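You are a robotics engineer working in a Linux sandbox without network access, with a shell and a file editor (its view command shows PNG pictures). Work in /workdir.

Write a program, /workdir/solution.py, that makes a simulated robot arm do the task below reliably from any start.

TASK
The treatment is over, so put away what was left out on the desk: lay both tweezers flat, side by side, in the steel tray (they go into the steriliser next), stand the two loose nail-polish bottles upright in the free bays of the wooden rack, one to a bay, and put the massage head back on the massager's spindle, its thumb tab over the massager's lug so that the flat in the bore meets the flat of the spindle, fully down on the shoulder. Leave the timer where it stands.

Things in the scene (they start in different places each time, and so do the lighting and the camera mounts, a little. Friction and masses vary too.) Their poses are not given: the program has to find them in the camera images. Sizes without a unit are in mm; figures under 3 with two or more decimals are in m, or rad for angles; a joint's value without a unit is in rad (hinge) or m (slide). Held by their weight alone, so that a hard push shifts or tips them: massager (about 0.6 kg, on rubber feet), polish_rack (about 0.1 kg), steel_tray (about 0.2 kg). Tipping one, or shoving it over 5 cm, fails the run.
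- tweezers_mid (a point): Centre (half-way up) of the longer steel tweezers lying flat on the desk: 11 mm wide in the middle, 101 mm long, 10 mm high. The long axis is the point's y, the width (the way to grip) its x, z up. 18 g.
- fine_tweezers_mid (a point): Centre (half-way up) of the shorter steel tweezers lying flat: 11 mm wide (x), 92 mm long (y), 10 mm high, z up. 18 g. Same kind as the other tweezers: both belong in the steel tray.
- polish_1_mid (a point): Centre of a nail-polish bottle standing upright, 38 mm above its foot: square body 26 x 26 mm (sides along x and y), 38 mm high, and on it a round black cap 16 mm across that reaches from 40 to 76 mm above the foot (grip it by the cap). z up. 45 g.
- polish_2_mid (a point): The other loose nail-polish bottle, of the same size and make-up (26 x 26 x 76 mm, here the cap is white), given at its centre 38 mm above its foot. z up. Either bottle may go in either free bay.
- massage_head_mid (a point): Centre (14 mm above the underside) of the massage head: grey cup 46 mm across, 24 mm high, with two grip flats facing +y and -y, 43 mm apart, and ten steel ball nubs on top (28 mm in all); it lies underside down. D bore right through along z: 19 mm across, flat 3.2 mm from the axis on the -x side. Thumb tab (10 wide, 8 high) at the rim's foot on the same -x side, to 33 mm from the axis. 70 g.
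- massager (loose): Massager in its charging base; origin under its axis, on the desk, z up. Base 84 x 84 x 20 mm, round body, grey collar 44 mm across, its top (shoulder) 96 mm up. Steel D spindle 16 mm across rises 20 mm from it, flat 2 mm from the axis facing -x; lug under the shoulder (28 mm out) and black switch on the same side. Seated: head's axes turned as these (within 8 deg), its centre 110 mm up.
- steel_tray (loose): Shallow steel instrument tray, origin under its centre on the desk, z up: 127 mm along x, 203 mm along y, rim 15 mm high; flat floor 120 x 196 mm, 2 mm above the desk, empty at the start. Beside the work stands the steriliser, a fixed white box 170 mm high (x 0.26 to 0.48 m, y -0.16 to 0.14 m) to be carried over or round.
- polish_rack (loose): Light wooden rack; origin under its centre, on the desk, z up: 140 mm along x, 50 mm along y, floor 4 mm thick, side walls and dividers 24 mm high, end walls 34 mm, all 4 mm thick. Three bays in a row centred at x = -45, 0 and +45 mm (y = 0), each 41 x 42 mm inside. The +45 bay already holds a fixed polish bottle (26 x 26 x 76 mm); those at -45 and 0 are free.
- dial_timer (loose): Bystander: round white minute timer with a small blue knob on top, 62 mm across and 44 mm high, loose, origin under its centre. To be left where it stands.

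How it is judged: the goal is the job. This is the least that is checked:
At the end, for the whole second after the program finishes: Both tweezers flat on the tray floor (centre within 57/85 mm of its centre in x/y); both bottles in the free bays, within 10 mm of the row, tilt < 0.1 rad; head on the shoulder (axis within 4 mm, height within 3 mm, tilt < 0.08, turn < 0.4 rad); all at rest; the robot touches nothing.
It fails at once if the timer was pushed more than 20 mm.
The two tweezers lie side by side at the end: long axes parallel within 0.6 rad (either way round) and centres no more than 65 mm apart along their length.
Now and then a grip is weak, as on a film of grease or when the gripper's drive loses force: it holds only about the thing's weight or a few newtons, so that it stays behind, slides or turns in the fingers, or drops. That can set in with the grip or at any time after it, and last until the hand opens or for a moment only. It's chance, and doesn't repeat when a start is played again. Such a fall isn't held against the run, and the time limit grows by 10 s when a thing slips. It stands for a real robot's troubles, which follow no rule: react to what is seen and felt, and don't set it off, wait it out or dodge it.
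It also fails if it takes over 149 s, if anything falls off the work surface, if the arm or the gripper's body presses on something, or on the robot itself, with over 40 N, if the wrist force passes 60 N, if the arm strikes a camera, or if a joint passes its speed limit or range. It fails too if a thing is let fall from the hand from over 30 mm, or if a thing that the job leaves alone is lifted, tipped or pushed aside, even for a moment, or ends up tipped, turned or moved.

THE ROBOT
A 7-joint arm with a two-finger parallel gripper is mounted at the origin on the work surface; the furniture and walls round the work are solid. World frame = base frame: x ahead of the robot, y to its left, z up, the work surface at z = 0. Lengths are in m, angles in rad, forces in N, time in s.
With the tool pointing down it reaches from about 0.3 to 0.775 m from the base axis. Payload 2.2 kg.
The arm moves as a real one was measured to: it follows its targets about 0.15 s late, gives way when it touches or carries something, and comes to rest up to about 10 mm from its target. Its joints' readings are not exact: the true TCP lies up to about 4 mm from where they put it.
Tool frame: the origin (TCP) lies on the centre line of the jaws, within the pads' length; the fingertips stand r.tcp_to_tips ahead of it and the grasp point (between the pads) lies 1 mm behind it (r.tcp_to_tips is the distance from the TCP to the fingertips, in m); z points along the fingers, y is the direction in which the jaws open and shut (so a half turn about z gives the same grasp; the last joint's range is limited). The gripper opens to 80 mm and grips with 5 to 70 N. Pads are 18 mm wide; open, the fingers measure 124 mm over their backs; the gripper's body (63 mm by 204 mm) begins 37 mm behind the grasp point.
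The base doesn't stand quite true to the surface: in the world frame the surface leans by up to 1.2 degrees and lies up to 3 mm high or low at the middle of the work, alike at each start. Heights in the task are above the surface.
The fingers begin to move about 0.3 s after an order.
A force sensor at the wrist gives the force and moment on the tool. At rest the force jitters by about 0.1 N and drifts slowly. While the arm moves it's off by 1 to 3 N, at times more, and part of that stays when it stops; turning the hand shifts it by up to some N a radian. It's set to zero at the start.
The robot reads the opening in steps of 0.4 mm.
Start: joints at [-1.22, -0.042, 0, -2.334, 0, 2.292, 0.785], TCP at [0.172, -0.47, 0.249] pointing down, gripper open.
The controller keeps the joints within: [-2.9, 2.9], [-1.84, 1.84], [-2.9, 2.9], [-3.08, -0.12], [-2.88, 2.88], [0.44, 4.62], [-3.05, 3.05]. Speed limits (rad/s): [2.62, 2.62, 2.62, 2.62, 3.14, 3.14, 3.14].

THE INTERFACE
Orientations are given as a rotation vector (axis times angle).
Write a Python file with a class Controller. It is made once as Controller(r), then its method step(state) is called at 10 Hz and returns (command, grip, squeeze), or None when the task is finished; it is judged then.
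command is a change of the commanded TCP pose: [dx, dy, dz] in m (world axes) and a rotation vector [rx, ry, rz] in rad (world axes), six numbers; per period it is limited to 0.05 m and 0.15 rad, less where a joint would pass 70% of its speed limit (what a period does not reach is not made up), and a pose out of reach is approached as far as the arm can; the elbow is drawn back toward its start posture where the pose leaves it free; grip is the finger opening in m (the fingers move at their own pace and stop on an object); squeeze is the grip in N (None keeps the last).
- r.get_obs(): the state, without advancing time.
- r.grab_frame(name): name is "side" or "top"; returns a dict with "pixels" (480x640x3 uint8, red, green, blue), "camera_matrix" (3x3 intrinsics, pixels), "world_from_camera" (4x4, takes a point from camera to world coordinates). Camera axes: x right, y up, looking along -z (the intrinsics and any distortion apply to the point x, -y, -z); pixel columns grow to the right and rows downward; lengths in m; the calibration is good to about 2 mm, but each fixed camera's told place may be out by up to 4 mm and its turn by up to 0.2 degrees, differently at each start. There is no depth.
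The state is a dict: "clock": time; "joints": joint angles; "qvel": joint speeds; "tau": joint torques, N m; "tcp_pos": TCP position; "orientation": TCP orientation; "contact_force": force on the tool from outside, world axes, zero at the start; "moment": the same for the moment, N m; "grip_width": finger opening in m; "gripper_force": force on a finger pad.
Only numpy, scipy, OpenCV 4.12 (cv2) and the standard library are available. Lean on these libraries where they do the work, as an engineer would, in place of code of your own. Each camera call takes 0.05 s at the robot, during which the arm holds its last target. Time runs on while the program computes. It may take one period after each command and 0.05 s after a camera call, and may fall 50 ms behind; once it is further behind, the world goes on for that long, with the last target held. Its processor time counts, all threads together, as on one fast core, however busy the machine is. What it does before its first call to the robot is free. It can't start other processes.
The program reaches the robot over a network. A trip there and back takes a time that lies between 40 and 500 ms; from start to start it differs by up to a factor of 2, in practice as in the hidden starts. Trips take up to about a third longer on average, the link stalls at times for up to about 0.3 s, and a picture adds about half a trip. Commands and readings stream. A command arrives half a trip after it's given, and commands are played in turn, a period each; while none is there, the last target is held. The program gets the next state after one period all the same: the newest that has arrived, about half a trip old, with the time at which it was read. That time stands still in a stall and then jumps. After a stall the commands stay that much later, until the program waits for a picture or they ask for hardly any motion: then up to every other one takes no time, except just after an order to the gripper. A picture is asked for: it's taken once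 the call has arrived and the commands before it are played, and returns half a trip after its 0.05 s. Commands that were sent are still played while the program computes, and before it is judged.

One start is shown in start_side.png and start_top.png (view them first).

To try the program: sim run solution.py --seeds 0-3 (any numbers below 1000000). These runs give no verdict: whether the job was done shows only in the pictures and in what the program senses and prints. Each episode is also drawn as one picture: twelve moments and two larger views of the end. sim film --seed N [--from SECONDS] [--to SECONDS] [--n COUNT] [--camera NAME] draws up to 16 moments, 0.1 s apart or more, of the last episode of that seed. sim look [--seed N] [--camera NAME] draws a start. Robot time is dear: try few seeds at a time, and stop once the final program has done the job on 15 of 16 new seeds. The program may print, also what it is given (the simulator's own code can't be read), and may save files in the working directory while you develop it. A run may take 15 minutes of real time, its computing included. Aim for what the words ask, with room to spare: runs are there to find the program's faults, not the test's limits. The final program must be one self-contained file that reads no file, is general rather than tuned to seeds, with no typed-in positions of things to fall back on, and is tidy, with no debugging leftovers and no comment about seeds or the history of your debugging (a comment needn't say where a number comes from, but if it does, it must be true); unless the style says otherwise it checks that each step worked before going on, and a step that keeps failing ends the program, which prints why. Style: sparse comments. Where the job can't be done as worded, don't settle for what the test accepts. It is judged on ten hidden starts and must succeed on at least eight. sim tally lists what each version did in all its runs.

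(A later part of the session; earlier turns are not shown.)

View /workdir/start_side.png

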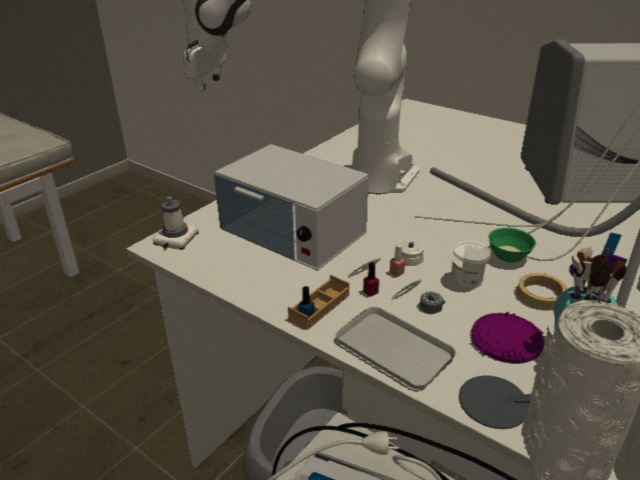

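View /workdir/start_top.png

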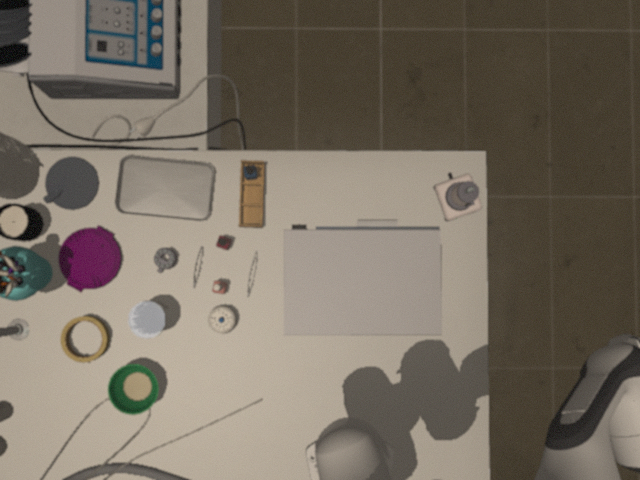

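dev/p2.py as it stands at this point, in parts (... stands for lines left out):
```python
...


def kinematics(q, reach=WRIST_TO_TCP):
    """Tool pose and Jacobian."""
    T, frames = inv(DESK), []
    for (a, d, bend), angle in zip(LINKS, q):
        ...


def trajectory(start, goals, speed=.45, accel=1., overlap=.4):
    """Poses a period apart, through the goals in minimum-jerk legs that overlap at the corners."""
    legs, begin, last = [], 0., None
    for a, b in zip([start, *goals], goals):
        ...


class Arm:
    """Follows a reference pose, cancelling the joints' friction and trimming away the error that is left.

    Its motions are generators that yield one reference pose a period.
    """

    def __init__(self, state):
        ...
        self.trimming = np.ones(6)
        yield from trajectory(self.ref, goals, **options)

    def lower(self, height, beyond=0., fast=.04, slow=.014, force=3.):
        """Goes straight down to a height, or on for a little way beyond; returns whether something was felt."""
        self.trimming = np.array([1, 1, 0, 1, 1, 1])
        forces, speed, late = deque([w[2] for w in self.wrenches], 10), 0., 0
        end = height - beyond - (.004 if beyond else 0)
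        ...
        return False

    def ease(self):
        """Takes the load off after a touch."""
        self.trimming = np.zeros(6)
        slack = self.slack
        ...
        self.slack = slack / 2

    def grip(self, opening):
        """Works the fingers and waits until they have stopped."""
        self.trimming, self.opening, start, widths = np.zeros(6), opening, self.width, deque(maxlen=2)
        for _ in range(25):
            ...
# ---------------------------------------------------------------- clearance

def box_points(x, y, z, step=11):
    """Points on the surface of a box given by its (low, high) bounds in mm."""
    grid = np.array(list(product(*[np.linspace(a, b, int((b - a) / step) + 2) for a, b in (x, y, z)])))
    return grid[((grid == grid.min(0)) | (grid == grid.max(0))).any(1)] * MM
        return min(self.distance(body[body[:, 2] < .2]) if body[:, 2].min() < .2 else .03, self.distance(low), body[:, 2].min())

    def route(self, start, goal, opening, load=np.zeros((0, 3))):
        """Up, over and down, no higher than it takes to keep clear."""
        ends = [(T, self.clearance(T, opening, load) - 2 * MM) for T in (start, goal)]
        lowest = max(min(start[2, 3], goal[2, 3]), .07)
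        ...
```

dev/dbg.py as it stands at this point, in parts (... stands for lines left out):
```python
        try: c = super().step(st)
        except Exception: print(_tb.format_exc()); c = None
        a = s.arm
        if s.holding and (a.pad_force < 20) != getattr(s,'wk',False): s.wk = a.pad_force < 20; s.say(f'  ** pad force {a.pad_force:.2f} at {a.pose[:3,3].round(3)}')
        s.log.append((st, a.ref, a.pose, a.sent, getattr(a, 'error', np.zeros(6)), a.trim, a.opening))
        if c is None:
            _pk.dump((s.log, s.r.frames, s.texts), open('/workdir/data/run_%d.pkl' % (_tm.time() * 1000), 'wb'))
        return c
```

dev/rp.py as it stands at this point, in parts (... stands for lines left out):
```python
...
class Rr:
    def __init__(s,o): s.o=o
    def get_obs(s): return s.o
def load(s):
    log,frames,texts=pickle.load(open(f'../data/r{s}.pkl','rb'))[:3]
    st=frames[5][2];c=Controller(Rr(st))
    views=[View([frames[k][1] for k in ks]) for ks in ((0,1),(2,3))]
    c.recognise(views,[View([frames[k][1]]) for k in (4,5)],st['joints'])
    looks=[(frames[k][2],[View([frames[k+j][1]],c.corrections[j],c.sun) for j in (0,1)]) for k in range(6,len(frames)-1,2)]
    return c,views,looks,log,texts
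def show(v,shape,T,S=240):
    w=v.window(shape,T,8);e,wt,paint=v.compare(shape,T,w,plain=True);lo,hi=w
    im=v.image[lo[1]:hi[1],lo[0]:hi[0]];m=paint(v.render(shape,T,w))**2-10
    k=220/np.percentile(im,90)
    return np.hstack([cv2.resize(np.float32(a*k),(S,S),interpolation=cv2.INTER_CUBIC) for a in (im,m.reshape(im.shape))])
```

```bash
cd /workdir/dev; python3 - <<'E'
s=open('p1.py').read()
s=s.replace("DESK = pose(z=1.6 * MM, pitch=.0033, roll=-.0077)","DESK = pose(z=1.5 * MM, pitch=.0089, roll=-.0089)")
s=s.replace("-10.2, 6.8, 0, 0)","-11.1, 5.9, 0, 0)").replace("[1.8, 0, -281.9]","[-1.15, -1.7, -286.7]")
s=s.replace('''def head_prisms():
    rim = np.clip(disc(23), [-23, -21.5], [23, 21.5])
    bore = np.clip(disc(9.5), [-3.2, -10], 10)
    return [(disc(9.5, flat=3.2, n=8), 0, 0, 1, 0), (rect(11, 10, -27.5), 0, 8, 0, 1),
            *[(np.array([bore[i - 1], rim[i - 1], rim[i], bore[i]]), 0, 24, 0, 1) for i in range(20)],
            *[(disc(2.5, y, x, n=8), 27, 27, 2, 2) for x, y in disc(16.2, n=10)]]
''','''def head_prisms(z=0, material=0, layer=0):
    rim = np.clip(disc(23), [-23, -21.5], [23, 21.5])
    bore = np.clip(disc(9.5), [-3.2, -10], 10)
    prisms = [(disc(9.5, flat=3.2, n=8), 0, 0, 1, 0), (rect(11, 10, -27.5), 0, 8, 0, 1),
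              *[(np.array([bore[i - 1], rim[i - 1], rim[i], bore[i]]), 0, 24, 0, 1) for i in range(20)],
              *[(disc(2.5, y, x, n=8), 27, 27, 2, 2) for x, y in disc(16.2, n=10)]]
    return [(outline, z0 + z, z1 + z, m + material, k + layer) for outline, z0, z1, m, k in prisms]


def massager_prisms():
    return [(rect(14, 7, 48), 6, 13, 0, 0),
            (rect(84, 84, round_by=8), 3, 15, 1, 1),
            (rect(84, 84, round_by=8), 15, 20, 1, 2, rect(76, 76, round_by=6)),
            (disc(30), 20, 32, 2, 3),
            (disc(25), 32, 86, 3, 4, disc(21.5)),
            (rect(8, 8, -24), 88, 95, 2, 5),
            (disc(22), 86, 96, 2, 6),
            (disc(8, flat=2, n=10), 96, 116, 4, 7)]
''')
a=s.index("MASSAGER = Shape");b=s.index("TRAY = Shape")
s=s[:a]+"MASSAGER = Shape(*massager_prisms(), shadow=True)\nHEAD_ON_MASSAGER = {gap * MM: Shape(*massager_prisms(), *head_prisms(96 + gap, 5, 8)) for gap in (0, 6, 13, 20)}\n"+s[b:]
s=s.replace("""    size = np.abs(shape.points[:, :2]).max()
    steps = np.diag([1, 1, 1, 1 / max(size, .04), 1 / max(size, .04), 1 / size])[list(axes)] * .8 * MM
""","""    extent = np.abs(shape.points @ T[:3, :3].T).max(0)
    steps = np.diag([1, 1, 1, 1 / extent.max(), 1 / extent.max(), 1 / extent[:2].max()])[list(axes)] * .8 * MM
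""")
s=s.replace('''def misfits(views, guesses):
    """How badly each (shape, pose) explains the part of the pictures that any of them covers."""''','''def misfits(views, guesses, within=None):
    """How badly each (shape, pose) explains the part of the pictures that they, or those within, cover."""''').replace("for shape, T in guesses])\n        window =","for shape, T in within or guesses])\n        window =")
s=s.replace('''def find_timer(top):
    _, hue, vivid = top.tints(.04)
    knobs = blobs((vivid > .12) & (hue < -100), 1, 30, 250)
    if not knobs:
        raise Failure('the timer is not to be seen')
    return [pose(*cell_xy(cells.mean(0))) for cells in knobs]
''','''def find_timer(top, where):
    _, hue, vivid = top.tints(.04)
    knobs = [pose(*cell_xy(cells.mean(0))) for cells in blobs((vivid > .12) & (hue < -100) & where, 1, 30, 250)]
    if not knobs:
        raise Failure('the timer is not to be seen')
    return knobs[0]
''')
s=s.replace('''def find_bottle(views, xy, z=0.):
    return best_fit(views, BOTTLE, [pose(*xy, z, yaw) for yaw in (-.52, 0, .52)])
''','''def find_bottle(views, xy, z=0.):
    return best_fit(views, BOTTLE, [pose(*xy, z, yaw) for yaw in (-.52, 0, .52)])


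def find_toppled(views, shape, xy, z, rests, **options):
    """The best pose among the given ways to lie, each tried at every turn."""
    guesses = [pose(*xy, z, yaw) @ rest for rest in rests for yaw in np.arange(16) * np.pi / 8]
    return best_fit(views, shape, guesses, keep=2, **options)
''')
s=s.replace('''    def plan(self, z, image=None):''','''    def along_ray(self, xy, z, to):
        """Where the line of sight through a point at height z meets the height to."""
        eye = self.T[:3, 3]
        return eye[:2] + (xy - eye[:2]) * (eye[2] - to) / (eye[2] - z)

    def plan(self, z, image=None):''')
open('p1.py','w').write(s)
E
cat > p2.py <<'E'
# ---------------------------------------------------------------- the arm

LINKS = [(0, .333, 0), (0, 0, -1), (0, .316, 1), (.0825, 0, 1), (-.0825, .384, -1), (0, 0, 1), (.088, 0, 1)]
# True angles less the readings, calibrated from pictures and touches.
JOINT_ZEROS = np.array([-5.5, 6.4, 7.1, 1.9, -1.9, -4., 0]) * 1e-3
SPEED_LIMITS = np.array([2.62] * 4 + [3.14] * 3)
WRIST_TO_FLANGE, WRIST_TO_TCP = .107, .2112
JOINT_STIFFNESS, TOOL_STIFFNESS = np.diag([40., 30, 50, 25, 35, 25, 10]), np.diag([750., 750, 750, 15, 15, 15])
JOINT_DAMPING, TOOL_DAMPING = np.diag([4., 6, 5, 5, 3, 2, 1]), np.diag([37., 37, 37, 2, 2, 2])
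FRICTION = np.array([.5, 1.2, .5, 1., .5, .85, .4])
LEVER = np.array([1, 1, 1, .1, .1, .1])
TOOL_TURN = pose(yaw=-np.pi / 4)
SQUEEZE = 30.


def kinematics(q, reach=WRIST_TO_TCP):
    """Tool pose and Jacobian."""
    T, frames = inv(DESK), []
    for (a, d, bend), angle in zip(LINKS, q):
        c, s, k = np.cos(angle), np.sin(angle), 1 - abs(bend)
        T = T @ [[c, -s, 0, a], [s * k, c * k, -bend, -bend * d], [s * bend, c * bend, k, k * d], [0, 0, 0, 1]]
        frames.append(T)
    T = shifted(T, reach * T[:3, 2]) @ TOOL_TURN
    axes, origins = np.array(frames)[:, :3, 2], np.array(frames)[:, :3, 3]
    return T, np.vstack([np.cross(axes, T[:3, 3] - origins).T, axes.T])


def trajectory(start, goals, speed=.45, accel=1., overlap=.4):
    """Poses a period apart, through the goals in minimum-jerk legs that overlap at the corners."""
    legs, begin, last = [], 0., None
    for a, b in zip([start, *goals], goals):
        v = difference(b, a)
        length = np.linalg.norm(v[:3])
        duration = max(.2, 1.875 * length / speed, np.sqrt(5.8 * length / accel), 1.5 * abs(v[5]), 3 * np.hypot(*v[3:5]))
        if last:
            begin += last - overlap * min(duration, last)
        legs.append((v, begin, duration))
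        last = duration
    path = []
    for t in np.arange(0, begin + last + .1, .1):
        T = start
        for v, first, duration in legs:
            u = min(max((t - first) / duration, 0), 1)
            T = shifted(T, v * u ** 3 * (10 - 15 * u + 6 * u * u))
        path.append(T)
    return path


class Arm:
    """Follows a reference pose, cancelling the joints' friction and trimming away the error that is left.

    Its motions are generators that yield one reference pose a period.
    """

    def __init__(self, state):
        self.clock = None
        self.read(state)
        self.ref = self.sent = self.pose
        self.slack, self.trimming = np.zeros(7), np.ones(6)
        self.trim, self.usual_trim = np.zeros(6), np.zeros(6)
        self.past = deque([(self.ref, self.trim)] * 9, 9)
        self.lifts = deque([0.] * 10, 10)
        self.opening = PADS_OPENING

    def read(self, state):
        self.fresh, self.clock = state['clock'] != self.clock, state['clock']
        self.q, self.force = state['joints'] + JOINT_ZEROS, np.array(state['contact_force'])
        self.width, self.pad_force = state['grip_width'], state['gripper_force']
        self.pose, self.jacobian = kinematics(self.q)

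    def joints_at(self, ref):
        return self.q + np.linalg.pinv(self.jacobian) @ difference(ref, self.pose)

    def command(self, ref):
        q = self.joints_at(ref)
        J, flange = kinematics(q)[1], kinematics(q, WRIST_TO_FLANGE)[1]
        rates = np.linalg.pinv(J) @ difference(ref, self.ref) * 10
        self.slack = np.clip(self.slack + rates / .02, -1, 1)
        torque = FRICTION * self.slack + (flange.T @ TOOL_DAMPING @ flange + JOINT_DAMPING) @ rates
        lead = J @ (np.linalg.solve(flange.T @ TOOL_STIFFNESS @ flange + JOINT_STIFFNESS, torque) - .07 * rates)

        # The lag varies, so the error is taken to the nearest point of the recent path.
        recent = np.array([difference(T, self.pose) for T, _ in list(self.past)[1:7]])
        path = np.linspace(recent[:-1], recent[1:], 12).reshape(-1, 6)
        error = path[np.argmin(np.linalg.norm(path * LEVER, axis=1))]
        if np.linalg.norm((recent[0] - recent[-1]) * LEVER) > .035:
            self.trim = self.trim + .15 * (self.usual_trim - self.trim)
        elif self.fresh:
            pending, limit = self.trim - self.past[-5][1], np.repeat([.012, .04], 3)
            self.trim = np.clip(self.trim + self.trimming * np.repeat([.3, .15], 3) * (error - pending),
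                                self.usual_trim - limit, self.usual_trim + limit)
            self.usual_trim = self.usual_trim + .015 * self.trimming * (self.trim - self.usual_trim)

        self.ref = ref
        self.past.append((ref, self.trim))
        if self.fresh:
            self.lifts.append(self.force[2])
        target = shifted(ref, lead + self.trim)
        step, self.sent = difference(target, self.sent), target
        return (step.reshape(2, 3) @ DESK[:3, :3].T).ravel(), self.opening, SQUEEZE

    def wait(self, seconds):
        for _ in range(round(seconds * 10)):
            yield self.ref

    def follow(self, path, abort=lambda: False):
        """Runs along a path, slower where a joint would be too fast; returns False if it was cut short."""
        self.trimming, progress, pace, calm = np.ones(6), 0., 1., self.force
        while progress < len(path) - 1 and pace > .2:
            if np.linalg.norm(self.force - calm) > 22:
                raise Failure('the hand ran into something')
            if pace < 1 or abort():
                pace *= .55
            k = int(progress)
            rates = np.linalg.pinv(kinematics(self.joints_at(self.ref))[1]) @ difference(path[k + 1], path[k]) * 10
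            progress = min(progress + pace / max(1, np.max(abs(rates) / SPEED_LIMITS) / .5), len(path) - 1)
            k = min(int(progress), len(path) - 2)
            yield shifted(path[k], (progress - k) * difference(path[k + 1], path[k]))
        return pace == 1

    def move(self, *goals, **options):
        yield from self.follow(trajectory(self.ref, goals, **options))

    def lower(self, height, beyond=0., fast=.04, slow=.014, force=3.):
        """Goes straight down to a height, or on for a little way beyond; returns whether something was felt."""
        self.trimming = np.array([1, 1, 0, 1, 1, 1])
        end, speed, late = height - beyond - (4 * MM if beyond else 0), 0., 0
        while late < 8 and self.pose[2, 3] > height - beyond + .7 * MM:
            speed = min(speed + .015, np.clip(3 * (self.ref[2, 3] - height - 2 * MM), slow, fast))
            late += self.ref[2, 3] <= end + 1e-6
            yield raised(self.ref, -np.clip(self.ref[2, 3] - end, 0, speed / 10))
            zero = np.median(list(self.lifts)[:-2])
            if self.force[2] - zero > force and self.lifts[-1] - zero > force / 2:
                trimming, self.trimming = self.trimming, np.zeros(6)
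                if self.pose[2, 3] > height + 4 * MM:
                    yield from self.wait(.3)
                if self.force[2] - zero > force / 2:
                    return True
                self.trimming, speed = trimming, 0.
        return False

    def ease(self):
        """Takes the load off after a touch."""
        self.ref = raised(self.ref, max(self.pose[2, 3] - self.ref[2, 3] - 1 * MM, 0))

    def grip(self, opening):
        """Works the fingers and waits until they have stopped."""
        self.trimming, self.opening, start, last = np.zeros(6), opening, self.width, self.width
        for _ in range(25):
            yield self.ref
            if self.fresh:
                stopped = abs(self.width - last) < .5 * MM and abs(self.width - start) > 2 * MM
                if stopped or abs(self.width - opening) < 1.5 * MM:
                    return
                last = self.width


# ---------------------------------------------------------------- clearance

def box_points(x, y, z, step=11):
    """Points on the surface of a box given by its (low, high) bounds in mm."""
    grid = np.array(list(product(*[np.linspace(a, b, int((b - a) / step) + 2) for a, b in (x, y, z)])))
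    return np.unique(grid[((grid == grid.min(0)) | (grid == grid.max(0))).any(1)], axis=0) * MM


def tube_points(radius, heights):
    return np.vstack([np.c_[disc(radius, n=16), np.full(16, z)] for z in heights]) * MM


BODY = np.vstack([box_points((-31.5, 31.5), (-102, 102), (-38, -38)),
                  box_points((-31.5, 31.5), (-102, 102), (-104, -38), 16),
                  box_points((-35, 35), (45, 95), (-150, -104), 25),
                  tube_points(45, [-104, -125, -150, -180, -210])])
FINGER = np.array([[x, y, z] for z, back in ((8, 13), (-10, 14), (-25, 20), (-38, 22))
                   for x in (-9.5, 0, 9.5) for y in (0, back)]) * MM
FOREARM = np.array([[x - 88, y, z] for y, radius in ((-52, 44), (-20, 44), (20, 46), (60, 55), (100, 55), (138, 50))
                    for x, z in disc(radius, n=12)]) * MM

# Solids as (x, y, half length, half width, corner radius, top) in mm, in the thing's own frame.
SOLIDS = {
    'steriliser': [(370, -10, 110, 150, 0, 170), (490, -10, 12, 135, 0, 150)],
    'clutter': [(190, 572, 138, 200, 40, 88), (400, 590, 85, 100, 50, 35), (500, 830, 300, 200, 0, 400)],
    'rack': [(0, 0, 70, 25, 0, 24), (-68, 0, 2, 25, 0, 34), (68, 0, 2, 25, 0, 34),
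             (45, 0, 15, 15, 0, 43), (45, 0, 8, 8, 8, 80)],
    'massager': [(0, 0, 42, 42, 6, 20), (0, 0, 30, 30, 30, 32), (0, 0, 26, 26, 26, 96), (0, 0, 8, 8, 8, 116)],
    'tray': [(x, 0, 3, 101, 0, 15) for x in (-61, 61)] + [(0, y, 63, 3, 0, 15) for y in (-99, 99)],
    'timer': [(0, 0, 31, 31, 31, 35), (0, 0, 7, 7, 7, 44)],
    'bottle': [(0, 0, 13, 13, 2, 39), (0, 0, 8, 8, 8, 76)],
    'head': [(0, 0, 23, 23, 23, 28), (-28, 0, 5, 5, 0, 8)],
    'tweezers': [(0, 0, 5.5, 50, 5, 10)],
}
LOADS = {'bottle': np.vstack([box_points((-13, 13), (-13, 13), (0, 38), 26), tube_points(8, [76])[::4]]),
         'head': np.vstack([tube_points(23, [0, 28]), [[-33 * MM, 0, 0]]]),
         'tweezers': box_points((-5, 5), (-50, 50), (0, 10), 20)}
NO_LOAD = np.zeros((0, 3))


def finger_points(opening):
    finger = FINGER + [0, opening / 2, 0]
    return np.vstack([finger, finger * [1, -1, 1]])


def wrist_frame(tool):
    """At the wrist: z up the tool, y roughly along the sixth joint's axis."""
    T, up = shifted(tool, -WRIST_TO_TCP * tool[:3, 2]), -tool[:3, 2]
    ahead = np.cross([-T[1, 3], T[0, 3], 0], up)
    ahead /= np.linalg.norm(ahead)
    T[:3, :3] = np.c_[ahead, np.cross(up, ahead), up]
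    return T


def heading(tool):
    """The hand's turn about the vertical, counted within the last joint's range; None if out of reach."""
    wrist = wrist_frame(tool)
    turn = wrap(yaw_of(inv(wrist) @ tool) - .785)
    if .3 < np.hypot(*wrist[:2, 3]) < .76 and abs(turn) < 2.6 and tilt_of(wrist) < .9 and abs(tool[2, 1]) < .35:
        return np.arctan2(wrist[1, 3], wrist[0, 3]) + .785 + turn


class Obstacles:
    def __init__(self, things):
        rows = []
        for thing in things:
            T = thing.pose
            if tilt_of(T) < .3:
                rows += [(*apply(T, [x * MM, y * MM, top * MM]), yaw_of(T), a * MM, b * MM, r * MM)
                         for x, y, a, b, r, top in SOLIDS[thing.kind]]
            else:
                points = apply(T, LOADS[thing.kind])
                centre, sides, angle = cv2.minAreaRect(np.float32(points[:, :2]))
                rows.append((*centre, points[:, 2].max(), np.radians(angle), sides[0] / 2, sides[1] / 2, 0))
        self.rows = np.float32(rows).T

    def distance(self, points):
        """The least distance, 30 mm at most, from the points to a solid."""
        points = np.float32(points)
        x, y, top, yaw, a, b, r = self.rows[:, self.rows[2] > points[:, 2].min() - .03]
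        px, py, pz = points.T[..., None]
        c, s = np.cos(yaw), np.sin(yaw)
        u, v = abs(c * (px - x) + s * (py - y)) - a + r, abs(c * (py - y) - s * (px - x)) - b + r
        beside, above = np.hypot(u.clip(0), v.clip(0)) + np.maximum(u, v).clip(None, 0) - r, pz - top
        return np.min(np.hypot(beside.clip(0), above.clip(0)) + np.maximum(beside, above).clip(None, 0), initial=.03)

    def clearance(self, tool, opening, load=NO_LOAD):
        body = np.vstack([apply(tool, BODY), apply(wrist_frame(tool), FOREARM)])
        return min(self.distance(body), body[:, 2].min() + 5 * MM,
                   self.distance(apply(tool, np.vstack([finger_points(opening), load]))))

    def route(self, start, goal, opening, load=NO_LOAD):
        """Up, over and down, no higher than it takes to keep clear."""
        ends = [(T, self.clearance(T, opening, load) - 2 * MM) for T in (start, goal)]
        for height in np.arange(max(min(start[2, 3], goal[2, 3]), .07), .38, .02):
            corners = [raised(T, height - T[2, 3]) for T in (start, goal) if T[2, 3] < height - 2 * MM]
            path = trajectory(start, corners + [goal])
            if all(self.clearance(T, opening, load) >= min(.02, *[room + .4 * apart(T, end) for end, room in ends])
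                   for T in path[2::2]):
                break
        return path


E
cat > p3.py <<'E'
# ---------------------------------------------------------------- the scene

WORK_AREA = ((CELLS > [.27, -.29]) & (CELLS < [.635, .52])).all(-1) & ~((CELLS[..., 0] < .34) & (CELLS[..., 1] > .36))
SHAPES = {'bottle': BOTTLE, 'head': HEAD, 'tweezers': TWEEZERS, 'rack': RACK, 'massager': MASSAGER,
          'tray': TRAY, 'timer': TIMER, 'steriliser': STERILISER}
PLACES = {'bottle': [pose(x * MM, 0, 4 * MM) for x in (0, -45)],
          'head': [pose(-.2 * MM, 0, 96 * MM)],
          'tweezers': [pose(x * MM, 0, 2 * MM) for x in (19, -19)]}
# Other ways to lie, about the point that the detector finds.
TOPPLED = {'bottle': [pose(-19 * MM, 0, 13 * MM, pitch=np.pi / 2)],
           'head': [pose(-14 * MM, 0, 22.5 * MM, pitch=np.pi / 2), pose(z=28 * MM, roll=np.pi)],
           'tweezers': []}


@dataclass(eq=False)
class Thing:
    kind: str
    pose: np.ndarray
    place: int = None
    tries: int = 0


class Scene:
    """Where everything is, as last seen."""

    def __init__(self, views, shots, q):
        """Finds everything in the views, and sets the cameras right against the arm (in the shots) and each other."""
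        top, side = views
        told = [view.T for view in views]
        tool, cap = kinematics(q)[0], apply(kinematics([*q[:6], 0])[0], WRIST_CAP)
        marks = [(0, cap, find_wrist_cap(shots[0], cap), .2), (1, tool[:3, 3], find_pads(shots[1], tool), [.15, .6])]

        def calibrate(pairs):
            self.corrections = camera_corrections([(view.K, T) for view, T in zip(views, told)], marks, pairs)
            for view, T, correction in zip(views, told, self.corrections):
                view.T = T @ correction

        calibrate([])
        rack = find_rack(top)
        bottles = [find_bottle([top], xy) for xy in red_spots(top, .03)[:2]]
        if len(bottles) < 2:
            raise Failure('two loose bottles are not to be seen')
        self.sun = top.sun = side.sun = find_sun(top, bottles)
        free = WORK_AREA & ~(near(rack[:2, 3], .08) | near(bottles[0][:2, 3], .03) | near(bottles[1][:2, 3], .03))
        massager = find_massager(top, free)
        (xy, _), = dark_discs(top, .02, 23, 1, free & ~near(massager[:2, 3], .06))
        things = [Thing('rack', rack), Thing('massager', massager), Thing('head', find_head(views, xy)),
                  *[Thing('bottle', T) for T in bottles]]

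        pairs = []
        for thing, z in zip(things, (.02, .07, .018, .03, .03)):
            seen = [fit([view], SHAPES[thing.kind], thing.pose, axes) for view, axes in zip(views, ((0, 1), (1, 2)))]
            pairs.append((apply(thing.pose, [0, 0, z]), *[v.project(apply(T, [0, 0, z])) for v, T in zip(views, seen)]))
        calibrate(pairs)
        for thing in things:
            thing.pose = fit(views, SHAPES[thing.kind], thing.pose, rounds=4)

        self.rack, self.massager, *self.loose = things
        self.tray = Thing('tray', find_tray(top))
        self.fixtures = [Thing('steriliser', np.eye(4)), Thing('clutter', np.eye(4)), self.rack, self.massager,
                         self.tray, Thing('timer', find_timer(top, ~near(rack[:2, 3], .09)))]
        for _ in range(2):
            self.loose.append(Thing('tweezers', np.eye(4)))
            if not self.locate(views, self.loose[-1]):
                raise Failure('two tweezers are not to be seen')

    def holder(self, kind):
        return {'bottle': self.rack, 'head': self.massager, 'tweezers': self.tray}[kind]

    def places(self, kind):
        return [self.holder(kind).pose @ place for place in PLACES[kind]]

    def others(self, thing):
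        return [other for other in self.fixtures + self.loose if other is not thing]

    def over(self, thing, half, xy):
        return (abs(apply(inv(thing.pose), [*xy, 0])[:2]) < half).all()

    def footing(self, top, xy, z):
        """The place and the height of the surface for something that the top view shows at xy, z above the desk."""
        high = top.along_ray(xy, z, z + .17)
        if (abs(high - [.37, -.01]) < [.11, .15]).all():
            return high, .17
        return xy, 2 * MM * self.over(self.tray, (.06, .098), xy) + 4 * MM * self.over(self.rack, (.068, .023), xy)

    def locate(self, views, thing):
        """Finds a thing again and notes whether it is where it belongs; returns whether it was found."""
        thing.place = None
        return {'bottle': self.locate_bottle, 'head': self.locate_head, 'tweezers': self.locate_tweezers}[thing.kind](views, thing)

    def refresh(self, views, holder, shape):
        """Follows a holder that has been nudged."""
        T = fit(views, shape, holder.pose)
        if apart(T, holder.pose) > 2.5 * MM or abs(wrap(yaw_of(T) - yaw_of(holder.pose))) > .05:
            holder.pose = T

    def locate_bottle(self, views, thing):
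        top = views[0]
        bodies = [apply(other.pose, [0, 0, .025]) for other in self.others(thing) if other.kind == 'bottle']
        spots = [xy for xy in red_spots(top, .03)
                 if all(np.linalg.norm(xy - top.along_ray(body[:2], body[2], .03)) > .018 for body in bodies)]
        if not spots:
            return False
        self.refresh(views, self.rack, RACK)
        xy, z = self.footing(top, min(spots, key=lambda xy: apart(pose(*xy), thing.pose)), .03)
        for k, bay in enumerate(self.places('bottle')):
            if apart(pose(*xy), bay) < .018:
                T = fit(views, RACKED_BOTTLE, pose(*xy, bay[2, 3], yaw_of(bay)))
                leaning = fit(views, RACKED_BOTTLE, T, (0, 1, 2, 3, 4))
                DEBUG(f'  in bay {(inv(bay) @ T)[:3, 3].round(4)} {yaw_of(inv(bay) @ T):.2f} tilt {tilt_of(leaning):.3f} z {leaning[2, 3]:.4f}')
                if apart(T, bay) < .012 and tilt_of(leaning) < .12 and abs(leaning[2, 3] - bay[2, 3]) < 6 * MM:
                    thing.pose, thing.place = T, k
                    return True
        poses = [find_bottle(views, xy, z), find_toppled(views, BOTTLE, xy, z, TOPPLED['bottle'])]
        if self.over(self.rack, (.085, .04), xy):
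            propped = [pose(z=height, pitch=lean) @ pose(z=-.02) for height, lean in ((.022, .5), (.028, 1.), (.033, 1.57))]
            poses.append(find_toppled(views, BOTTLE, xy, z, propped, axes=range(6), rounds=8))
        thing.pose = poses[np.argmin(misfits(views, [(BOTTLE, T) for T in poses]))]
        return True

    def locate_head(self, views, thing):
        top, (seat,) = views[0], self.places('head')
        shapes = [*HEAD_ON_MASSAGER.values(), MASSAGER]
        if apart(thing.pose, seat) < .03:
            self.refresh(views, self.massager, shapes[0])
            seat, = self.places('head')
            costs = misfits(views, [(shape, self.massager.pose) for shape in shapes], [(HEAD, seat), (HEAD, raised(seat, .02))])
            DEBUG(f'  head costs {costs.round()}')
            if costs.argmin() < len(HEAD_ON_MASSAGER):
                gap = list(HEAD_ON_MASSAGER)[costs.argmin()]
                thing.pose = fit(views, HEAD, raised(seat, gap), (0, 1, 2, 5))
                DEBUG(f'  head {difference(thing.pose, seat).round(4)}')
                if gap == 0 and apart(thing.pose, seat) < 4 * MM and abs(wrap(yaw_of(thing.pose) - yaw_of(seat))) < .3:
                    thing.place = 0
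                return True
        self.refresh(views, self.massager, MASSAGER)
        free = WORK_AREA & ~self.covered(top, [t for t in self.others(thing) if t.kind in ('massager', 'rack', 'bottle', 'timer')])
        (xy, score), = dark_discs(top, .02, 23, 1, free)
        xy, z = self.footing(top, xy, .02)
        poses = [find_head(views, xy, z)] + [find_toppled(views, HEAD, xy, z, [rest]) for rest in TOPPLED['head']]
        costs = misfits(views, [(HEAD, T) for T in poses])
        DEBUG(f'  loose head {xy.round(3)} {z} score {score:.2f} {costs.round()}')
        thing.pose = poses[np.argmin(costs * [.85, 1, 1])]
        return score > .55

    def covered(self, top, things):
        mask = np.zeros(top.image.shape[:2], np.float32)
        for thing in things:
            cv2.fillConvexPoly(mask, top.outline(SHAPES[thing.kind], thing.pose), 1)
        return top.plan(.02, mask) > 0

    def locate_tweezers(self, views, thing):
        lines = 0
        for view, share in zip(views, (.65, .35)):
            ridges = view.ridges(9)
            for other in self.others(thing):
                if other.kind == 'tray':
                    rim = view.project(apply(other.pose, np.c_[rect(124, 200, round_by=19), np.full(16, 8)] * MM))
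                    cv2.polylines(ridges, [np.int32(rim + .5)], True, 0, 7)
                elif other.kind in SHAPES:
                    hull = view.outline(SHAPES[other.kind], other.pose)
                    cv2.polylines(cv2.fillConvexPoly(ridges, hull, 0), [hull], True, 0, 4)
            lines = lines + share * view.plan(.005, ridges).clip(0, .15)
        (T, score), (T2, s2) = sweep(lines, TWEEZERS_STAMPS, WORK_AREA, 2)
        DEBUG(f'  tweezers {T[:2, 3].round(3)} {score:.3f} next {T2[:2, 3].round(3)} {s2:.3f}')
        if score < .035:
            return False
        thing.pose = fit(views, TWEEZERS, raised(T, self.footing(views[0], T[:2, 3], 0)[1]))
        for k, place in enumerate(self.places('tweezers')):
            off = inv(place) @ thing.pose
            if abs(off[0, 3]) < .012 and abs(off[1, 3]) < .02 and abs(wrap(yaw_of(off), np.pi)) < .2:
                thing.place = k
                DEBUG(f'  in tray {off[:3, 3].round(4)} {yaw_of(off):.2f}')
        return True


def DEBUG(text):
    print(text)


# ---------------------------------------------------------------- planning

LOOKOUT = hand(.43, 0, .22, .75)
ROOM = 8 * MM
TURNS = {'bottle': 4, 'head': 1, 'tweezers': 2}
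# Ways to hold a thing: the tool's pose in the thing's frame, opening, width and cost.
GRASPS = {
    'bottle': [(hand(0, 0, .057, yaw, pitch), .04, .015, 4 * abs(pitch))
               for yaw in np.arange(24) * np.pi / 12 for pitch in (0, -.4, .4, -.72, .72, -.85, .85)],
    'head': [(hand(0, 0, z, yaw, pitch), .06, .043, 2 * abs(pitch) + 100 * (z - .015))
             for z, yaw, pitch in product((.015, .019), (0, np.pi), (0, -.2, .2, -.4, .4, -.785, .785))]
            + [(hand(0, 0, .018, k * np.pi / 6), .062, .045, 3) for k in (1, 2, 4, 5, 7, 8, 10, 11)]
            + [(pose(0, 0, .013, yaw, pitch), .06, .043, 3) for yaw in (0, np.pi) for pitch in (0, -.785, .785)]
            + [(hand(0, 0, .014, yaw, pitch), .06, .043, 3) for yaw in (0, np.pi) for pitch in (-np.pi / 2, np.pi / 2)],
    'tweezers': [(hand(shift, 0, .0095, yaw), .032 + 2 * abs(shift), .011, 60 * abs(shift))
                 for yaw in (-np.pi / 2, np.pi / 2) for shift in (0, -.008, .008, -.016, .016)],
}


@dataclass
class Move:
    grasp: np.ndarray
    put: np.ndarray
    opening: float
    width: float
    cost: float
    plain: bool
    final: bool = True
    room: float = 0.


@dataclass
class Push:
    poses: list
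    opening: float
    room: float


def plan_move(obstacles, kind, start, goal, turns):
    """The cheapest way to take a thing from one pose to another with room to spare, or else the roomiest."""
    floor = apply(start, LOADS[kind])[:, 2].min()
    goals = [goal @ pose(yaw=2 * np.pi * k / turns) @ inv(start) for k in range(turns)]
    moves, rest = [], heading(LOOKOUT)
    for grasp, opening, width, cost in GRASPS[kind]:
        pick = start @ grasp
        first = heading(pick)
        if first is None:
            continue
        pick = raised(pick, max(floor + 1.5 * MM - apply(pick, finger_points(opening))[:, 2].min(), 0))
        for put in (change @ pick for change in goals):
            last = heading(put)
            if last is not None and abs(np.diff([rest, first, last, rest])).max() < 2.9:
                turning = abs(np.diff([rest, first, last, rest])) @ [.5, 1, .5]
                moves.append(Move(pick, put, opening, width, cost + turning, cost < 1.5))
    best = None
    for move in sorted(moves, key=lambda m: m.cost)[:120]:
        if best and (best.room >= ROOM + 4 * MM or best.room >= ROOM and move.cost > best.cost + 1):
            break
        move.room = min(obstacles.clearance(move.grasp, move.opening), obstacles.clearance(move.put, move.width + .008))
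        if best is None or move.room > best.room + 1 * MM:
            best = move
    return best


def plan_detour(obstacles, kind, start, goal):
    """A move to an open spot, lying so that the thing can be taken from there to its goal."""
    for (x, y), rest, yaw in product([(.41, .33), (.42, .28), (.43, .4), (.57, .02)], [np.eye(4)] + TOPPLED[kind][:1],
                                     np.array([2, -2, 0, 4, 1, -1, 3, -3]) * np.pi / 4):
        spot = pose(x, y, 0, yaw) @ rest
        if obstacles.distance(apply(spot, LOADS[kind])) > .015 and apart(spot, start) > .02:
            move = plan_move(obstacles, kind, start, spot, 1)
            onward = move and move.room >= ROOM and plan_move(obstacles, kind, spot, goal, TURNS[kind])
            if onward and onward.room >= ROOM:
                move.final = False
                return move


def plan_push(obstacles, start):
    """Tweezers by a wall leave no room for the hand across them, so the fingers' sides slide them out first."""
    best, across = None, yaw_of(start)
    square = round(across / (np.pi / 2)) * np.pi / 2
    for way in square, square + np.pi, across, across + np.pi:
        frame = pose(*start[:3, 3], way)
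        half = np.pi * (heading(frame @ hand()) is None)
        for travel in .044, .056:
            end = frame @ pose(travel)
            room = max(obstacles.clearance(end @ grasp, opening) for grasp, opening, _, _ in GRASPS['tweezers'][:3])
            if room >= ROOM + 8 * MM and obstacles.distance(apply(end, LOADS['tweezers'])) > 5 * MM:
                break
        else:
            continue
        for shift, lean, roll in product((0, -.008, .008, -.016, .016, -.024, .024), (.1, .2), (0, -.04, .04)):
            opening = max(.024, 2 * abs(shift) + .004)
            back = .021 + (opening / 2 + .01) * abs(np.sin(way - across))
            poses = [frame @ pose(x, shift, .012 + .009 * pitch, 0, pitch, roll) @ hand(yaw=half)
                     for x, pitch in ((-back, lean), (.018 - back, 0), (travel - .0145, 0))]
            room = min(obstacles.clearance(T, opening) for T in poses) - .05 * abs(shift) - .005 * lean - .01 * abs(roll)
            if best is None or room > best.room:
                best = Push(poses, opening, room)
    return best


def next_step(scene):
    """A thing and what to do with it: plain grasps come first, then awkward ones, then ways to make room."""
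    jobs = []
    for thing in scene.loose:
        if thing.place is None:
            taken = [other.place for other in scene.loose if other.kind == thing.kind]
            goal = next(T for k, T in enumerate(scene.places(thing.kind)) if k not in taken)
            obstacles = Obstacles(scene.others(thing))
            move = plan_move(obstacles, thing.kind, thing.pose, goal, TURNS[thing.kind])
            if move and move.room >= ROOM and (move.plain or thing.tries):
                return thing, move
            jobs.append((thing, obstacles, goal, move))
    options = [(thing, move) for thing, _, _, move in jobs if move]
    for thing, obstacles, goal, _ in jobs:
        if all(step.room < ROOM - 2 * MM for _, step in options):
            step = (plan_push(obstacles, thing.pose) if thing.kind == 'tweezers'
                    else plan_detour(obstacles, thing.kind, thing.pose, goal))
            options += [(thing, step)] if step else []
    thing, step = max(options, key=lambda option: option[1].room, default=(jobs[0][0], None))
    if step is None or step.room < 1 * MM:
        raise Failure(f'there is no room for the hand at the {thing.kind}')
    return thing, step


# ---------------------------------------------------------------- the job

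HOVER = {'bottle': .046, 'head': .038, 'tweezers': .024}


class Controller:
    def __init__(self, r):
        self.r = r
        self.arm = Arm(r.get_obs())
        self.home, self.scene = self.arm.pose, None
        self.job = self.work()

    def step(self, state):
        self.arm.read(state)
        try:
            return self.arm.command(next(self.job))
        except StopIteration:
            self.say('everything is put away')
        except Failure as reason:
            self.say(f'stopped: {reason}')
        return None

    def say(self, text):
        print(f'{self.arm.clock:5.1f} s  {text}')

    def look(self, count=1):
        corrections, sun = (self.scene.corrections, self.scene.sun) if self.scene else ([np.eye(4)] * 2, None)
        return [View([self.r.grab_frame(name) for _ in range(count)], correction, sun)
                for name, correction in zip(('top', 'side'), corrections)]

    def work(self):
        arm = self.arm
        views = self.look(2)
        yield from arm.move(LOOKOUT)
        yield from arm.wait(.4)
        shots = self.look()
        arm.read(self.r.get_obs())
        self.scene = Scene(views, shots, arm.q)

        while any(thing.place is None for thing in self.scene.loose):
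            thing, step = next_step(self.scene)
            DEBUG(f'{arm.clock:5.1f} {thing.kind} {type(step).__name__} room {step.room:.4f} at {thing.pose[:3, 3].round(3)} {yaw_of(thing.pose):.2f} tilt {tilt_of(thing.pose):.2f}' + (f' cost {step.cost:.2f} yaw {yaw_of(step.grasp):.2f} pitch {np.pi - tilt_of(step.grasp):.2f} final {step.final}' if isinstance(step, Move) else ''))
            thing.tries += 1
            if thing.tries > 6:
                raise Failure(f'the {thing.kind} would not be put away')
            fallen = False
            try:
                yield from self.push(thing, step) if isinstance(step, Push) else self.transfer(thing, step)
            except Setback as reason:
                self.say(f'{thing.kind}: {reason}')
                fallen = isinstance(reason, Fall)
            yield from self.check(thing, fallen)

    def check(self, thing, fallen):
        """Looks at what became of a thing; after a fall, from where the arm hides nothing, and at its neighbours too."""
        scene, arm = self.scene, self.arm
        if not fallen and Obstacles(scene.others(None)).clearance(LOOKOUT, .08) > .02:
            yield from self.travel(LOOKOUT)
            views = self.look()
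            if scene.locate(views, thing):
                if thing.place is not None:
                    self.say(f'{thing.kind}: in place')
                return
        yield from arm.move(*[raised(T, .29 - T[2, 3]) for T in (arm.ref, shifted(LOOKOUT, [0, -.1, 0]), self.home)])
        views = self.look(2)
        if not scene.locate(views, thing):
            raise Failure(f'the {thing.kind} is lost from sight')
        for other in scene.loose:
            if other is not thing and apart(other.pose, thing.pose) < .15 and not scene.locate(views, other):
                raise Failure(f'the {other.kind} is lost from sight')
        yield from arm.move(raised(LOOKOUT, .07))

    def travel(self, goal, carried=None, load=NO_LOAD, **options):
        arm = self.arm
        path = Obstacles(self.scene.others(carried)).route(arm.ref, goal, max(arm.opening, arm.width), load)
        return (yield from arm.follow(path, **options))

    def reach(self, tool, opening, hover):
        arm = self.arm
        arm.opening = opening
        yield from self.travel(raised(tool, hover))
        if (yield from arm.lower(tool[2, 3])):
            if arm.pose[2, 3] > tool[2, 3] + 4 * MM:
                yield from arm.move(raised(tool, hover))
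                raise Setback('the fingers came down on something')
            arm.ease()

    def release(self):
        arm = self.arm
        arm.ease()
        yield from arm.grip(min(arm.width + .012, .08))
        yield from arm.move(raised(arm.ref, .035))

    def push(self, thing, push):
        arm = self.arm
        yield from self.reach(push.poses[0], push.opening, .025)
        yield from arm.move(*push.poses[1:], speed=.06, overlap=.6)
        yield from arm.wait(.2)
        yield from arm.move(raised(arm.ref, .04))

    def weak(self):
        return self.arm.pad_force < SQUEEZE / 2

    def pick(self, thing, move):
        """Takes hold of a thing; returns its pose in the hand."""
        arm = self.arm
        top = apply(thing.pose, LOADS[thing.kind])[:, 2].max()
        yield from self.reach(move.grasp, move.opening, top + .024 - move.grasp[2, 3])
        for _ in range(3):
            yield from arm.grip(0.)
            DEBUG(f'{arm.clock:5.1f}  gripped {arm.width:.4f} {arm.pad_force:.1f} {difference(arm.pose, move.grasp).round(4)}')
            width = arm.width
            if abs(width - move.width) < 4 * MM and not self.weak():
                slip = (inv(arm.pose) @ move.grasp)[:3, 3]
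                return shifted(inv(move.grasp) @ thing.pose, slip) if False else self.centred(thing, move, slip)
            yield from arm.grip(move.opening)
            if abs(width - move.width) >= 4 * MM:
                break
            self.say(f'{thing.kind}: weak grip, taking hold again')
        yield from arm.move(raised(arm.ref, top + .024 - move.grasp[2, 3]))
        raise Setback(f'no firm grip (fingers at {width / MM:.0f} mm)')

    def transfer(self, thing, move):
        arm, kind, start = self.arm, thing.kind, thing.pose
        target = move.put @ inv(move.grasp) @ start
        held = yield from self.pick(thing, move)
        width, load, put = arm.width, apply(held, LOADS[kind]), target @ inv(held)

        def in_doubt():
            return arm.width < width - 5 * MM or self.weak() and apart(arm.ref, move.grasp) < .03

        def confirm_held():
            if arm.width < width - 5 * MM:
                yield from arm.wait(.5)
            if arm.width < 3 * MM:
                thing.pose = start if apart(arm.pose, move.grasp) < .04 else arm.pose @ held
                arm.opening = move.opening
                raise (Setback if thing.pose is start else Fall)('it slipped out of the fingers')

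        trouble = 'the grip gave way'
        if (yield from self.travel(raised(put, HOVER[kind]), thing, load, abort=in_doubt)):
            down = yield from self.seat(put) if kind == 'head' and move.final else self.set_down(kind, put)
            DEBUG(f'{arm.clock:5.1f}  put {down} {difference(arm.pose, put).round(4)}')
            yield from confirm_held()
            if down:
                thing.pose = arm.pose @ held
                return (yield from self.release())
            trouble = 'it would not go down'
            yield from arm.move(raised(put, HOVER[kind]))
        yield from confirm_held()
        if apart(arm.ref, move.grasp) > 3 * MM or arm.ref[2, 3] > move.grasp[2, 3] + .04:
            yield from self.travel(raised(move.grasp, .03), thing, load)
            yield from confirm_held()
        yield from arm.lower(move.grasp[2, 3], beyond=.008)
        yield from self.release()
        raise Setback(f'{trouble}, so it was put back')

    def set_down(self, kind, put):
        """Lowers a thing until it is felt to rest; returns whether that is at about the right height."""
        arm, height = self.arm, put[2, 3]
        if (yield from arm.lower(height, beyond=.01)) and kind == 'tweezers' and arm.pose[2, 3] > height + 4 * MM:
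            yield from arm.lower(height, beyond=.004, force=5)
        return arm.pose[2, 3] < height + .014

    def seat(self, put):
        """Lowers the head on to the spindle, trying round about if it lands on top; returns whether it went on."""
        arm, height = self.arm, put[2, 3]
        for x, y in [(0, 0), *disc(3.5 * MM, n=6)]:
            if x or y:
                yield from arm.move(raised(arm.ref, arm.pose[2, 3] - arm.ref[2, 3] + .006), shifted(put, [x, y, .034]))
            blocked = yield from arm.lower(height + .014, fast=.014)
            DEBUG(f'{arm.clock:5.1f}  entry {blocked} {difference(arm.pose, put).round(4)}')
            if arm.width < 3 * MM:
                return False
            if not blocked:
                arm.ref = shifted(arm.ref, (arm.pose - arm.ref)[:3, 3] * [1, 1, 0])
                yield from arm.lower(height, beyond=.005, fast=.025, force=5, steer=False)
                return True
        return False
E
python3 - <<'E'
s=open('p3.py').read()
s=s.replace("""                slip = (inv(arm.pose) @ move.grasp)[:3, 3]
                return shifted(inv(move.grasp) @ thing.pose, slip) if False else self.centred(thing, move, slip)
""","""                held = shifted(inv(move.grasp) @ thing.pose, (inv(arm.pose) @ move.grasp)[:3, 3])
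                held[1, 3] = 0  # the jaws centre it
                return held
""")
s=s.replace("                arm.ref = shifted(arm.ref, (arm.pose - arm.ref)[:3, 3] * [1, 1, 0])\n","")
open('p3.py','w').write(s)
s=open('p2.py').read()
s=s.replace("slow=.014, force=3.):","slow=.014, force=3., steer=True):").replace("np.array([1, 1, 0, 1, 1, 1])","np.array([1, 1, 0, 1, 1, 1]) * steer")
open('p2.py','w').write(s)
s=open('p1.py').read()
s=s.replace('''def camera_corrections(views, marks, pairs):
    """Small changes of both cameras' poses,''','''def camera_corrections(told, marks, pairs):
    """Small changes of both cameras' told (K, pose),''').replace("[(view.K, view.T @ C) for view, C in zip(views, corrections(x))]","[(K, T @ C) for (K, T), C in zip(told, corrections(x))]")
s=s.replace('''after a fresh look."""
''','''after a fresh look."""


class Fall(Setback):
    """A thing was lost on the way and could be anywhere."""
''')
open('p1.py','w').write(s)
s=open('dbg.py').read()
s=s.replace("if s.holding and (a.pad_force < 20) != getattr(s,'wk',False): s.wk = a.pad_force < 20; s.say(f'  ** pad force {a.pad_force:.2f} at {a.pose[:3,3].round(3)}')","if a.opening == 0 and getattr(s,'pf',0) > 20 and a.pad_force < 20: s.say(f'  ** pad force {a.pad_force:.2f} w {a.width:.4f} at {a.pose[:3,3].round(3)}')\n        s.pf = a.pad_force")
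s=s.replace("getattr(a, 'error', np.zeros(6))","_err(a)").replace("class _R:","""def _err(a):
    recent = np.array([difference(T, a.pose) for T, _ in list(a.past)[0:6]])
    path = np.linspace(recent[:-1], recent[1:], 12).reshape(-1, 6)
    return path[np.argmin(np.linalg.norm(path * LEVER, axis=1))]
_texts = []
def DEBUG(t): print(t); _texts.append(t)
class _R:""").replace("s.texts), open","s.texts, _texts), open")
open('dbg.py','w').write(s)
s=open('rp.py').read()
a=s.index("class Rr");b=s.index("def show")
s=s[:a]+'''def load(s):
    log,frames,texts=pickle.load(open(f'../data/r{s}.pkl','rb'))[:3]
    views=[View([frames[k][1] for k in ks]) for ks in ((0,1),(2,3))]
    c=Scene(views,[View([frames[k][1]]) for k in (4,5)],frames[5][2]['joints']+JOINT_ZEROS)
    looks=[];k=6
    while k<len(frames):
        n=2 if frames[k+1][0]=='top' else 1
        looks.append((frames[k][2],[View([f[1] for f in frames[k+j*n:k+j*n+n]],c.corrections[j],c.sun) for j in (0,1)]));k+=2*n
    return c,views,looks,log,texts
'''+s[b:]
open('rp.py','w').write(s)
E
./build.sh; cat > t10.py <<'E'
from rp import *
for s,k in ((0,0),(2,2),(5,3),(16,3),(17,0)):
    t=time.time();c,views,looks,log,texts=load(s);print('==',s,time.time()-t,[(th.kind,th.pose[:2,3]*1e3,round(float(yaw_of(th.pose)),2)) for th in c.fixtures[2:]+c.loose])
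    h=c.loose[0];p0=h.pose
    for nm,v in (('start',views),('after',looks[k][1])):
        h.pose=c.places('head')[0];t=time.time();print(nm,c.locate(v,h),h.place,difference(h.pose,p0)*1e3,round(time.time()-t,2))
    h.pose=p0;h.place=None
    for b in c.loose[1:3]:
        p0=b.pose;t=time.time();c.locate(views,b);print('bottle',difference(b.pose,p0)*1e3,round(time.time()-t,2))
    for i in range(7):
        if all(t.place is not None for t in c.loose): break
        t=time.time();th,p=next_step(c);t=time.time()-t
        if isinstance(p,Move):
            print(th.kind,round(p.room,4),round(p.cost,2),round(yaw_of(p.grasp),2),round(np.pi-tilt_of(p.grasp),2),p.width,p.opening,round(t,2));th.pose=p.put@inv(p.grasp)@th.pose;th.place=int(np.argmin([apart(th.pose,T) for T in c.places(th.kind)]))
        else:
            P=p.poses;print('push',round(p.room,4),[T[:3,3]*1e3 for T in P],p.opening,round(t,2));th.pose=pose(th.pose[0,3],P[-1][1,3]+.0145,0,np.pi/2)
E
OMP_NUM_THREADS=1 python3 t10.py | sed 's/array//g'
```

```text
  tweezers [0.39 0.33] 0.087 next [0.38 0.21] 0.075
  tweezers [0.38 0.21] 0.075 next [0.43 0.5 ] 0.036
== 0 1.4356544017791748 [('rack', ([556.48, 210.55]), -0.1), ('massager', ([ 541.67, -231.26]), 0.2), ('tray', ([557.15, 395.64]), -0.12), ('timer', ([284.  , 254.71]), 0.0), ('head', ([350.14, 272.54]), 0.1), ('bottle', ([405.59, 392.25]), 0.15), ('bottle', ([444.41, 276.32]), -0.31), ('tweezers', ([391.99, 327.79]), 1.39), ('tweezers', ([378.92, 212.14]), -1.43)]
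  head costs [1984. 1955. 1945. 1960. 1798.]
  loose head [0.35 0.27] 0.0 score 0.82 [ 940. 1690. 1053.]
start True None [-0.05  0.02  0.    0.    0.    1.2 ] 0.65
  head costs [1899. 2123. 2160. 2135. 2296.]
  head [ 0.  0. -0.  0.  0.  0.]
after True 0 [ 191.51 -502.18   94.98    0.      0.    106.59] 0.15
bottle [-0.17  0.09  0.    0.    0.    6.4 ] 0.21
bottle [ -0.02   0.17   0.     0.     0.   -44.24] 0.2
head 0.0085 1.49 0.1 0.2 0.043 0.06 0.01
bottle 0.0131 0.97 0.16 0.0 0.015 0.04 0.06
bottle 0.0128 0.45 0.43 0.0 0.015 0.04 0.06
tweezers 0.0165 2.45 -0.18 0.0 0.011 0.032 0.0
push 0.0087 [([378.92, 187.97,  12.9 ]), ([378.92, 205.97,  12.  ]), ([378.92, 241.64,  12.  ])] 0.024 0.13
tweezers 0.01 2.17 0.0 0.0 0.011 0.032 0.01
  tweezers [0.4  0.33] 0.095 next [0.39 0.21] 0.083
  tweezers [0.39 0.21] 0.083 next [0.43 0.5 ] 0.054
== 2 1.555781602859497 [('rack', ([552.86, 209.04]), -0.06), ('massager', ([ 529.3 , -234.81]), -0.35), ('tray', ([549.88, 397.07]), -0.1), ('timer', ([284.86, 257.91]), 0.0), ('head', ([397.3 , 389.65]), -0.17), ('bottle', ([356.14, 274.28]), -0.24), ('bottle', ([453.14, 270.48]), 0.05), ('tweezers', ([395.64, 329.26]), -1.62), ('tweezers', ([392.99, 209.4 ]), -1.38)]
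  head costs [2790. 2725. 2681. 2697. 2491.]
  loose head [0.4  0.38] 0.0 score 0.77 [1041. 2520. 2207.]
start True None [ -0.11  -0.74   0.     0.     0.   -37.7 ] 0.72
  head costs [2761. 2876. 2885. 2854. 2662.]
  loose head [0.38 0.1 ] 0.17 score 0.62 [1690. 2002. 1993.]
after True None [ -18.93 -287.79  170.      0.      0.   -802.72] 0.74
bottle [-0.02  0.19  0.    0.    0.   47.03] 0.19
bottle [-0.08 -0.25  0.    0.    0.   -1.94] 0.17
head 0.0105 1.59 -0.17 0.0 0.043 0.06 0.01
bottle 0.0129 1.01 -0.19 0.0 0.015 0.04 0.06
bottle 0.0128 0.17 0.83 0.0 0.015 0.04 0.05
tweezers 0.0165 2.28 -0.05 0.0 0.011 0.032 0.0
push 0.0069 [([376.99, 183.  ,  12.9 ]), ([376.99, 201.  ,  12.  ]), ([376.99, 238.9 ,  12.  ])] 0.036000000000000004 0.13
tweezers 0.01 2.21 0.0 0.0 0.011 0.032 0.01
  tweezers [0.39 0.33] 0.076 next [0.4  0.21] 0.070
  tweezers [0.4  0.21] 0.070 next [0.45 0.51] 0.036
== 5 1.0687613487243652 [('rack', ([ 517.84, -228.87]), -0.06), ('massager', ([541.33, 203.42]), -0.36), ('tray', ([561.26, 415.92]), -0.05), ('timer', ([283.46, 269.2 ]), 0.0), ('head', ([452.54, 266.97]), 0.18), ('bottle', ([396.22, 392.14]), 0.34), ('bottle', ([353.93, 275.16]), 0.05), ('tweezers', ([392.25, 331.83]), -1.61), ('tweezers', ([402.36, 213.18]), -1.54)]
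  head costs [2319. 2376. 2361. 2293. 2054.]
  loose head [0.45 0.27] 0.0 score 0.84 [ 610. 1839. 1074.]
start True None [-0.07  0.01  0.    0.    0.    4.64] 0.5
  head costs [1801. 2045. 2123. 2024. 2337.]
  head [ 0.    0.    0.    0.    0.   -0.03]
after True 0 [  89.5   -62.27   96.71    0.      0.   -572.17] 0.16
bottle [-0.09  0.54  0.    0.    0.   88.12] 0.17
bottle [ 0.01 -0.06  0.    0.    0.   -1.64] 0.13
bottle 0.0139 1.57 -0.1 0.0 0.015 0.04 0.09
bottle 0.0109 1.64 -0.74 0.0 0.015 0.04 0.11
tweezers 0.0165 2.34 -0.04 0.0 0.011 0.032 0.03
head 0.01 4.8 2.27 0.0 0.045 0.062 0.04
push 0.0083 [([386.36, 191.27,  12.9 ]), ([386.36, 209.27,  12.  ]), ([386.36, 242.68,  12.  ])] 0.036000000000000004 0.13
tweezers 0.01 2.27 0.0 0.0 0.011 0.032 0.01
  tweezers [0.38 0.33] 0.088 next [0.4  0.21] 0.066
  tweezers [0.4  0.21] 0.066 next [0.37 0.52] 0.037
== 16 1.0565075874328613 [('rack', ([552.41, 198.07]), 0.04), ('massager', ([ 517.34, -233.35]), 0.29), ('tray', ([556.33, 400.8 ]), -0.04), ('timer', ([282.59, 273.33]), 0.0), ('head', ([353.51, 270.57]), -0.34), ('bottle', ([443.27, 271.61]), 0.21), ('bottle', ([405.17, 386.33]), 0.17), ('tweezers', ([383.57, 328.41]), -1.39), ('tweezers', ([397.75, 213.44]), -1.5)]
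  head costs [1741. 1719. 1740. 1797. 1559.]
  loose head [0.35 0.27] 0.0 score 0.84 [ 893. 1944. 1175.]
start True None [-0.07 -0.05  0.    0.    0.   -2.62] 0.51
  head costs [1777. 1754. 1775. 1834. 1575.]
  loose head [0.35 0.27] 0.0 score 0.84 [ 760. 1811. 1032.]
after True None [  0.73  -0.73   0.     0.     0.   -33.89] 0.47
bottle [ 0.13  0.08  0.    0.    0.   -7.55] 0.17
bottle [ -0.03  -0.41   0.     0.     0.   322.09] 0.17
bottle 0.0139 0.26 0.72 0.0 0.015 0.04 0.07
bottle 0.0128 1.68 -0.29 0.0 0.015 0.04 0.08
tweezers 0.0075 2.51 0.18 0.0 0.011 0.048 0.04
head 0.0093 3.95 0.7 0.0 0.045 0.062 0.03
push 0.0076 [([381.75, 190.44,  12.9 ]), ([381.75, 208.44,  12.  ]), ([381.75, 242.94,  12.  ])] 0.036000000000000004 0.13
tweezers 0.01 2.3 0.0 0.0 0.011 0.032 0.01
  tweezers [0.39 0.33] 0.081 next [0.4  0.21] 0.057
  tweezers [0.4  0.21] 0.057 next [0.45 0.51] 0.026
== 17 1.3084230422973633 [('rack', ([ 551.63, -245.1 ]), 0.03), ('massager', ([544.42, 202.95]), 0.1), ('tray', ([562.16, 389.82]), -0.03), ('timer', ([286.  , 264.75]), 0.0), ('head', ([356.27, 270.69]), 0.45), ('bottle', ([410.16, 389.09]), 0.1), ('bottle', ([450.72, 268.04]), -0.05), ('tweezers', ([393.26, 323.92]), 1.44), ('tweezers', ([402.35, 212.41]), -1.54)]
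  head costs [1757. 1734. 1767. 1775. 1589.]
  loose head [0.35 0.27] 0.0 score 0.86 [ 586. 1237.  668.]
start True None [ 0.01  0.02  0.    0.    0.   -1.85] 0.67
  head costs [1681. 1777. 1843. 1771. 2033.]
  head [ 0.    0.    0.    0.    0.   -0.01]
after True 0 [ 189.12  -66.07   96.09    0.      0.   -360.19] 0.21
bottle [ 0.1   0.01  0.    0.    0.   -3.76] 0.19
bottle [ 0.42 -0.26  0.    0.    0.   52.79] 0.17
head 0.011 1.23 0.45 0.0 0.043 0.06 0.01
bottle 0.0156 0.76 0.09 0.0 0.015 0.04 0.06
bottle 0.0161 1.29 -0.52 0.0 0.015 0.04 0.06
tweezers 0.0165 2.51 -0.13 0.0 0.011 0.032 0.0
push 0.0088 [([394.35, 190.63,  12.9 ]), ([394.35, 208.63,  12.  ]), ([394.35, 241.91,  12.  ])] 0.024 0.13
tweezers 0.01 2.31 0.0 0.0 0.011 0.032 0.01
```

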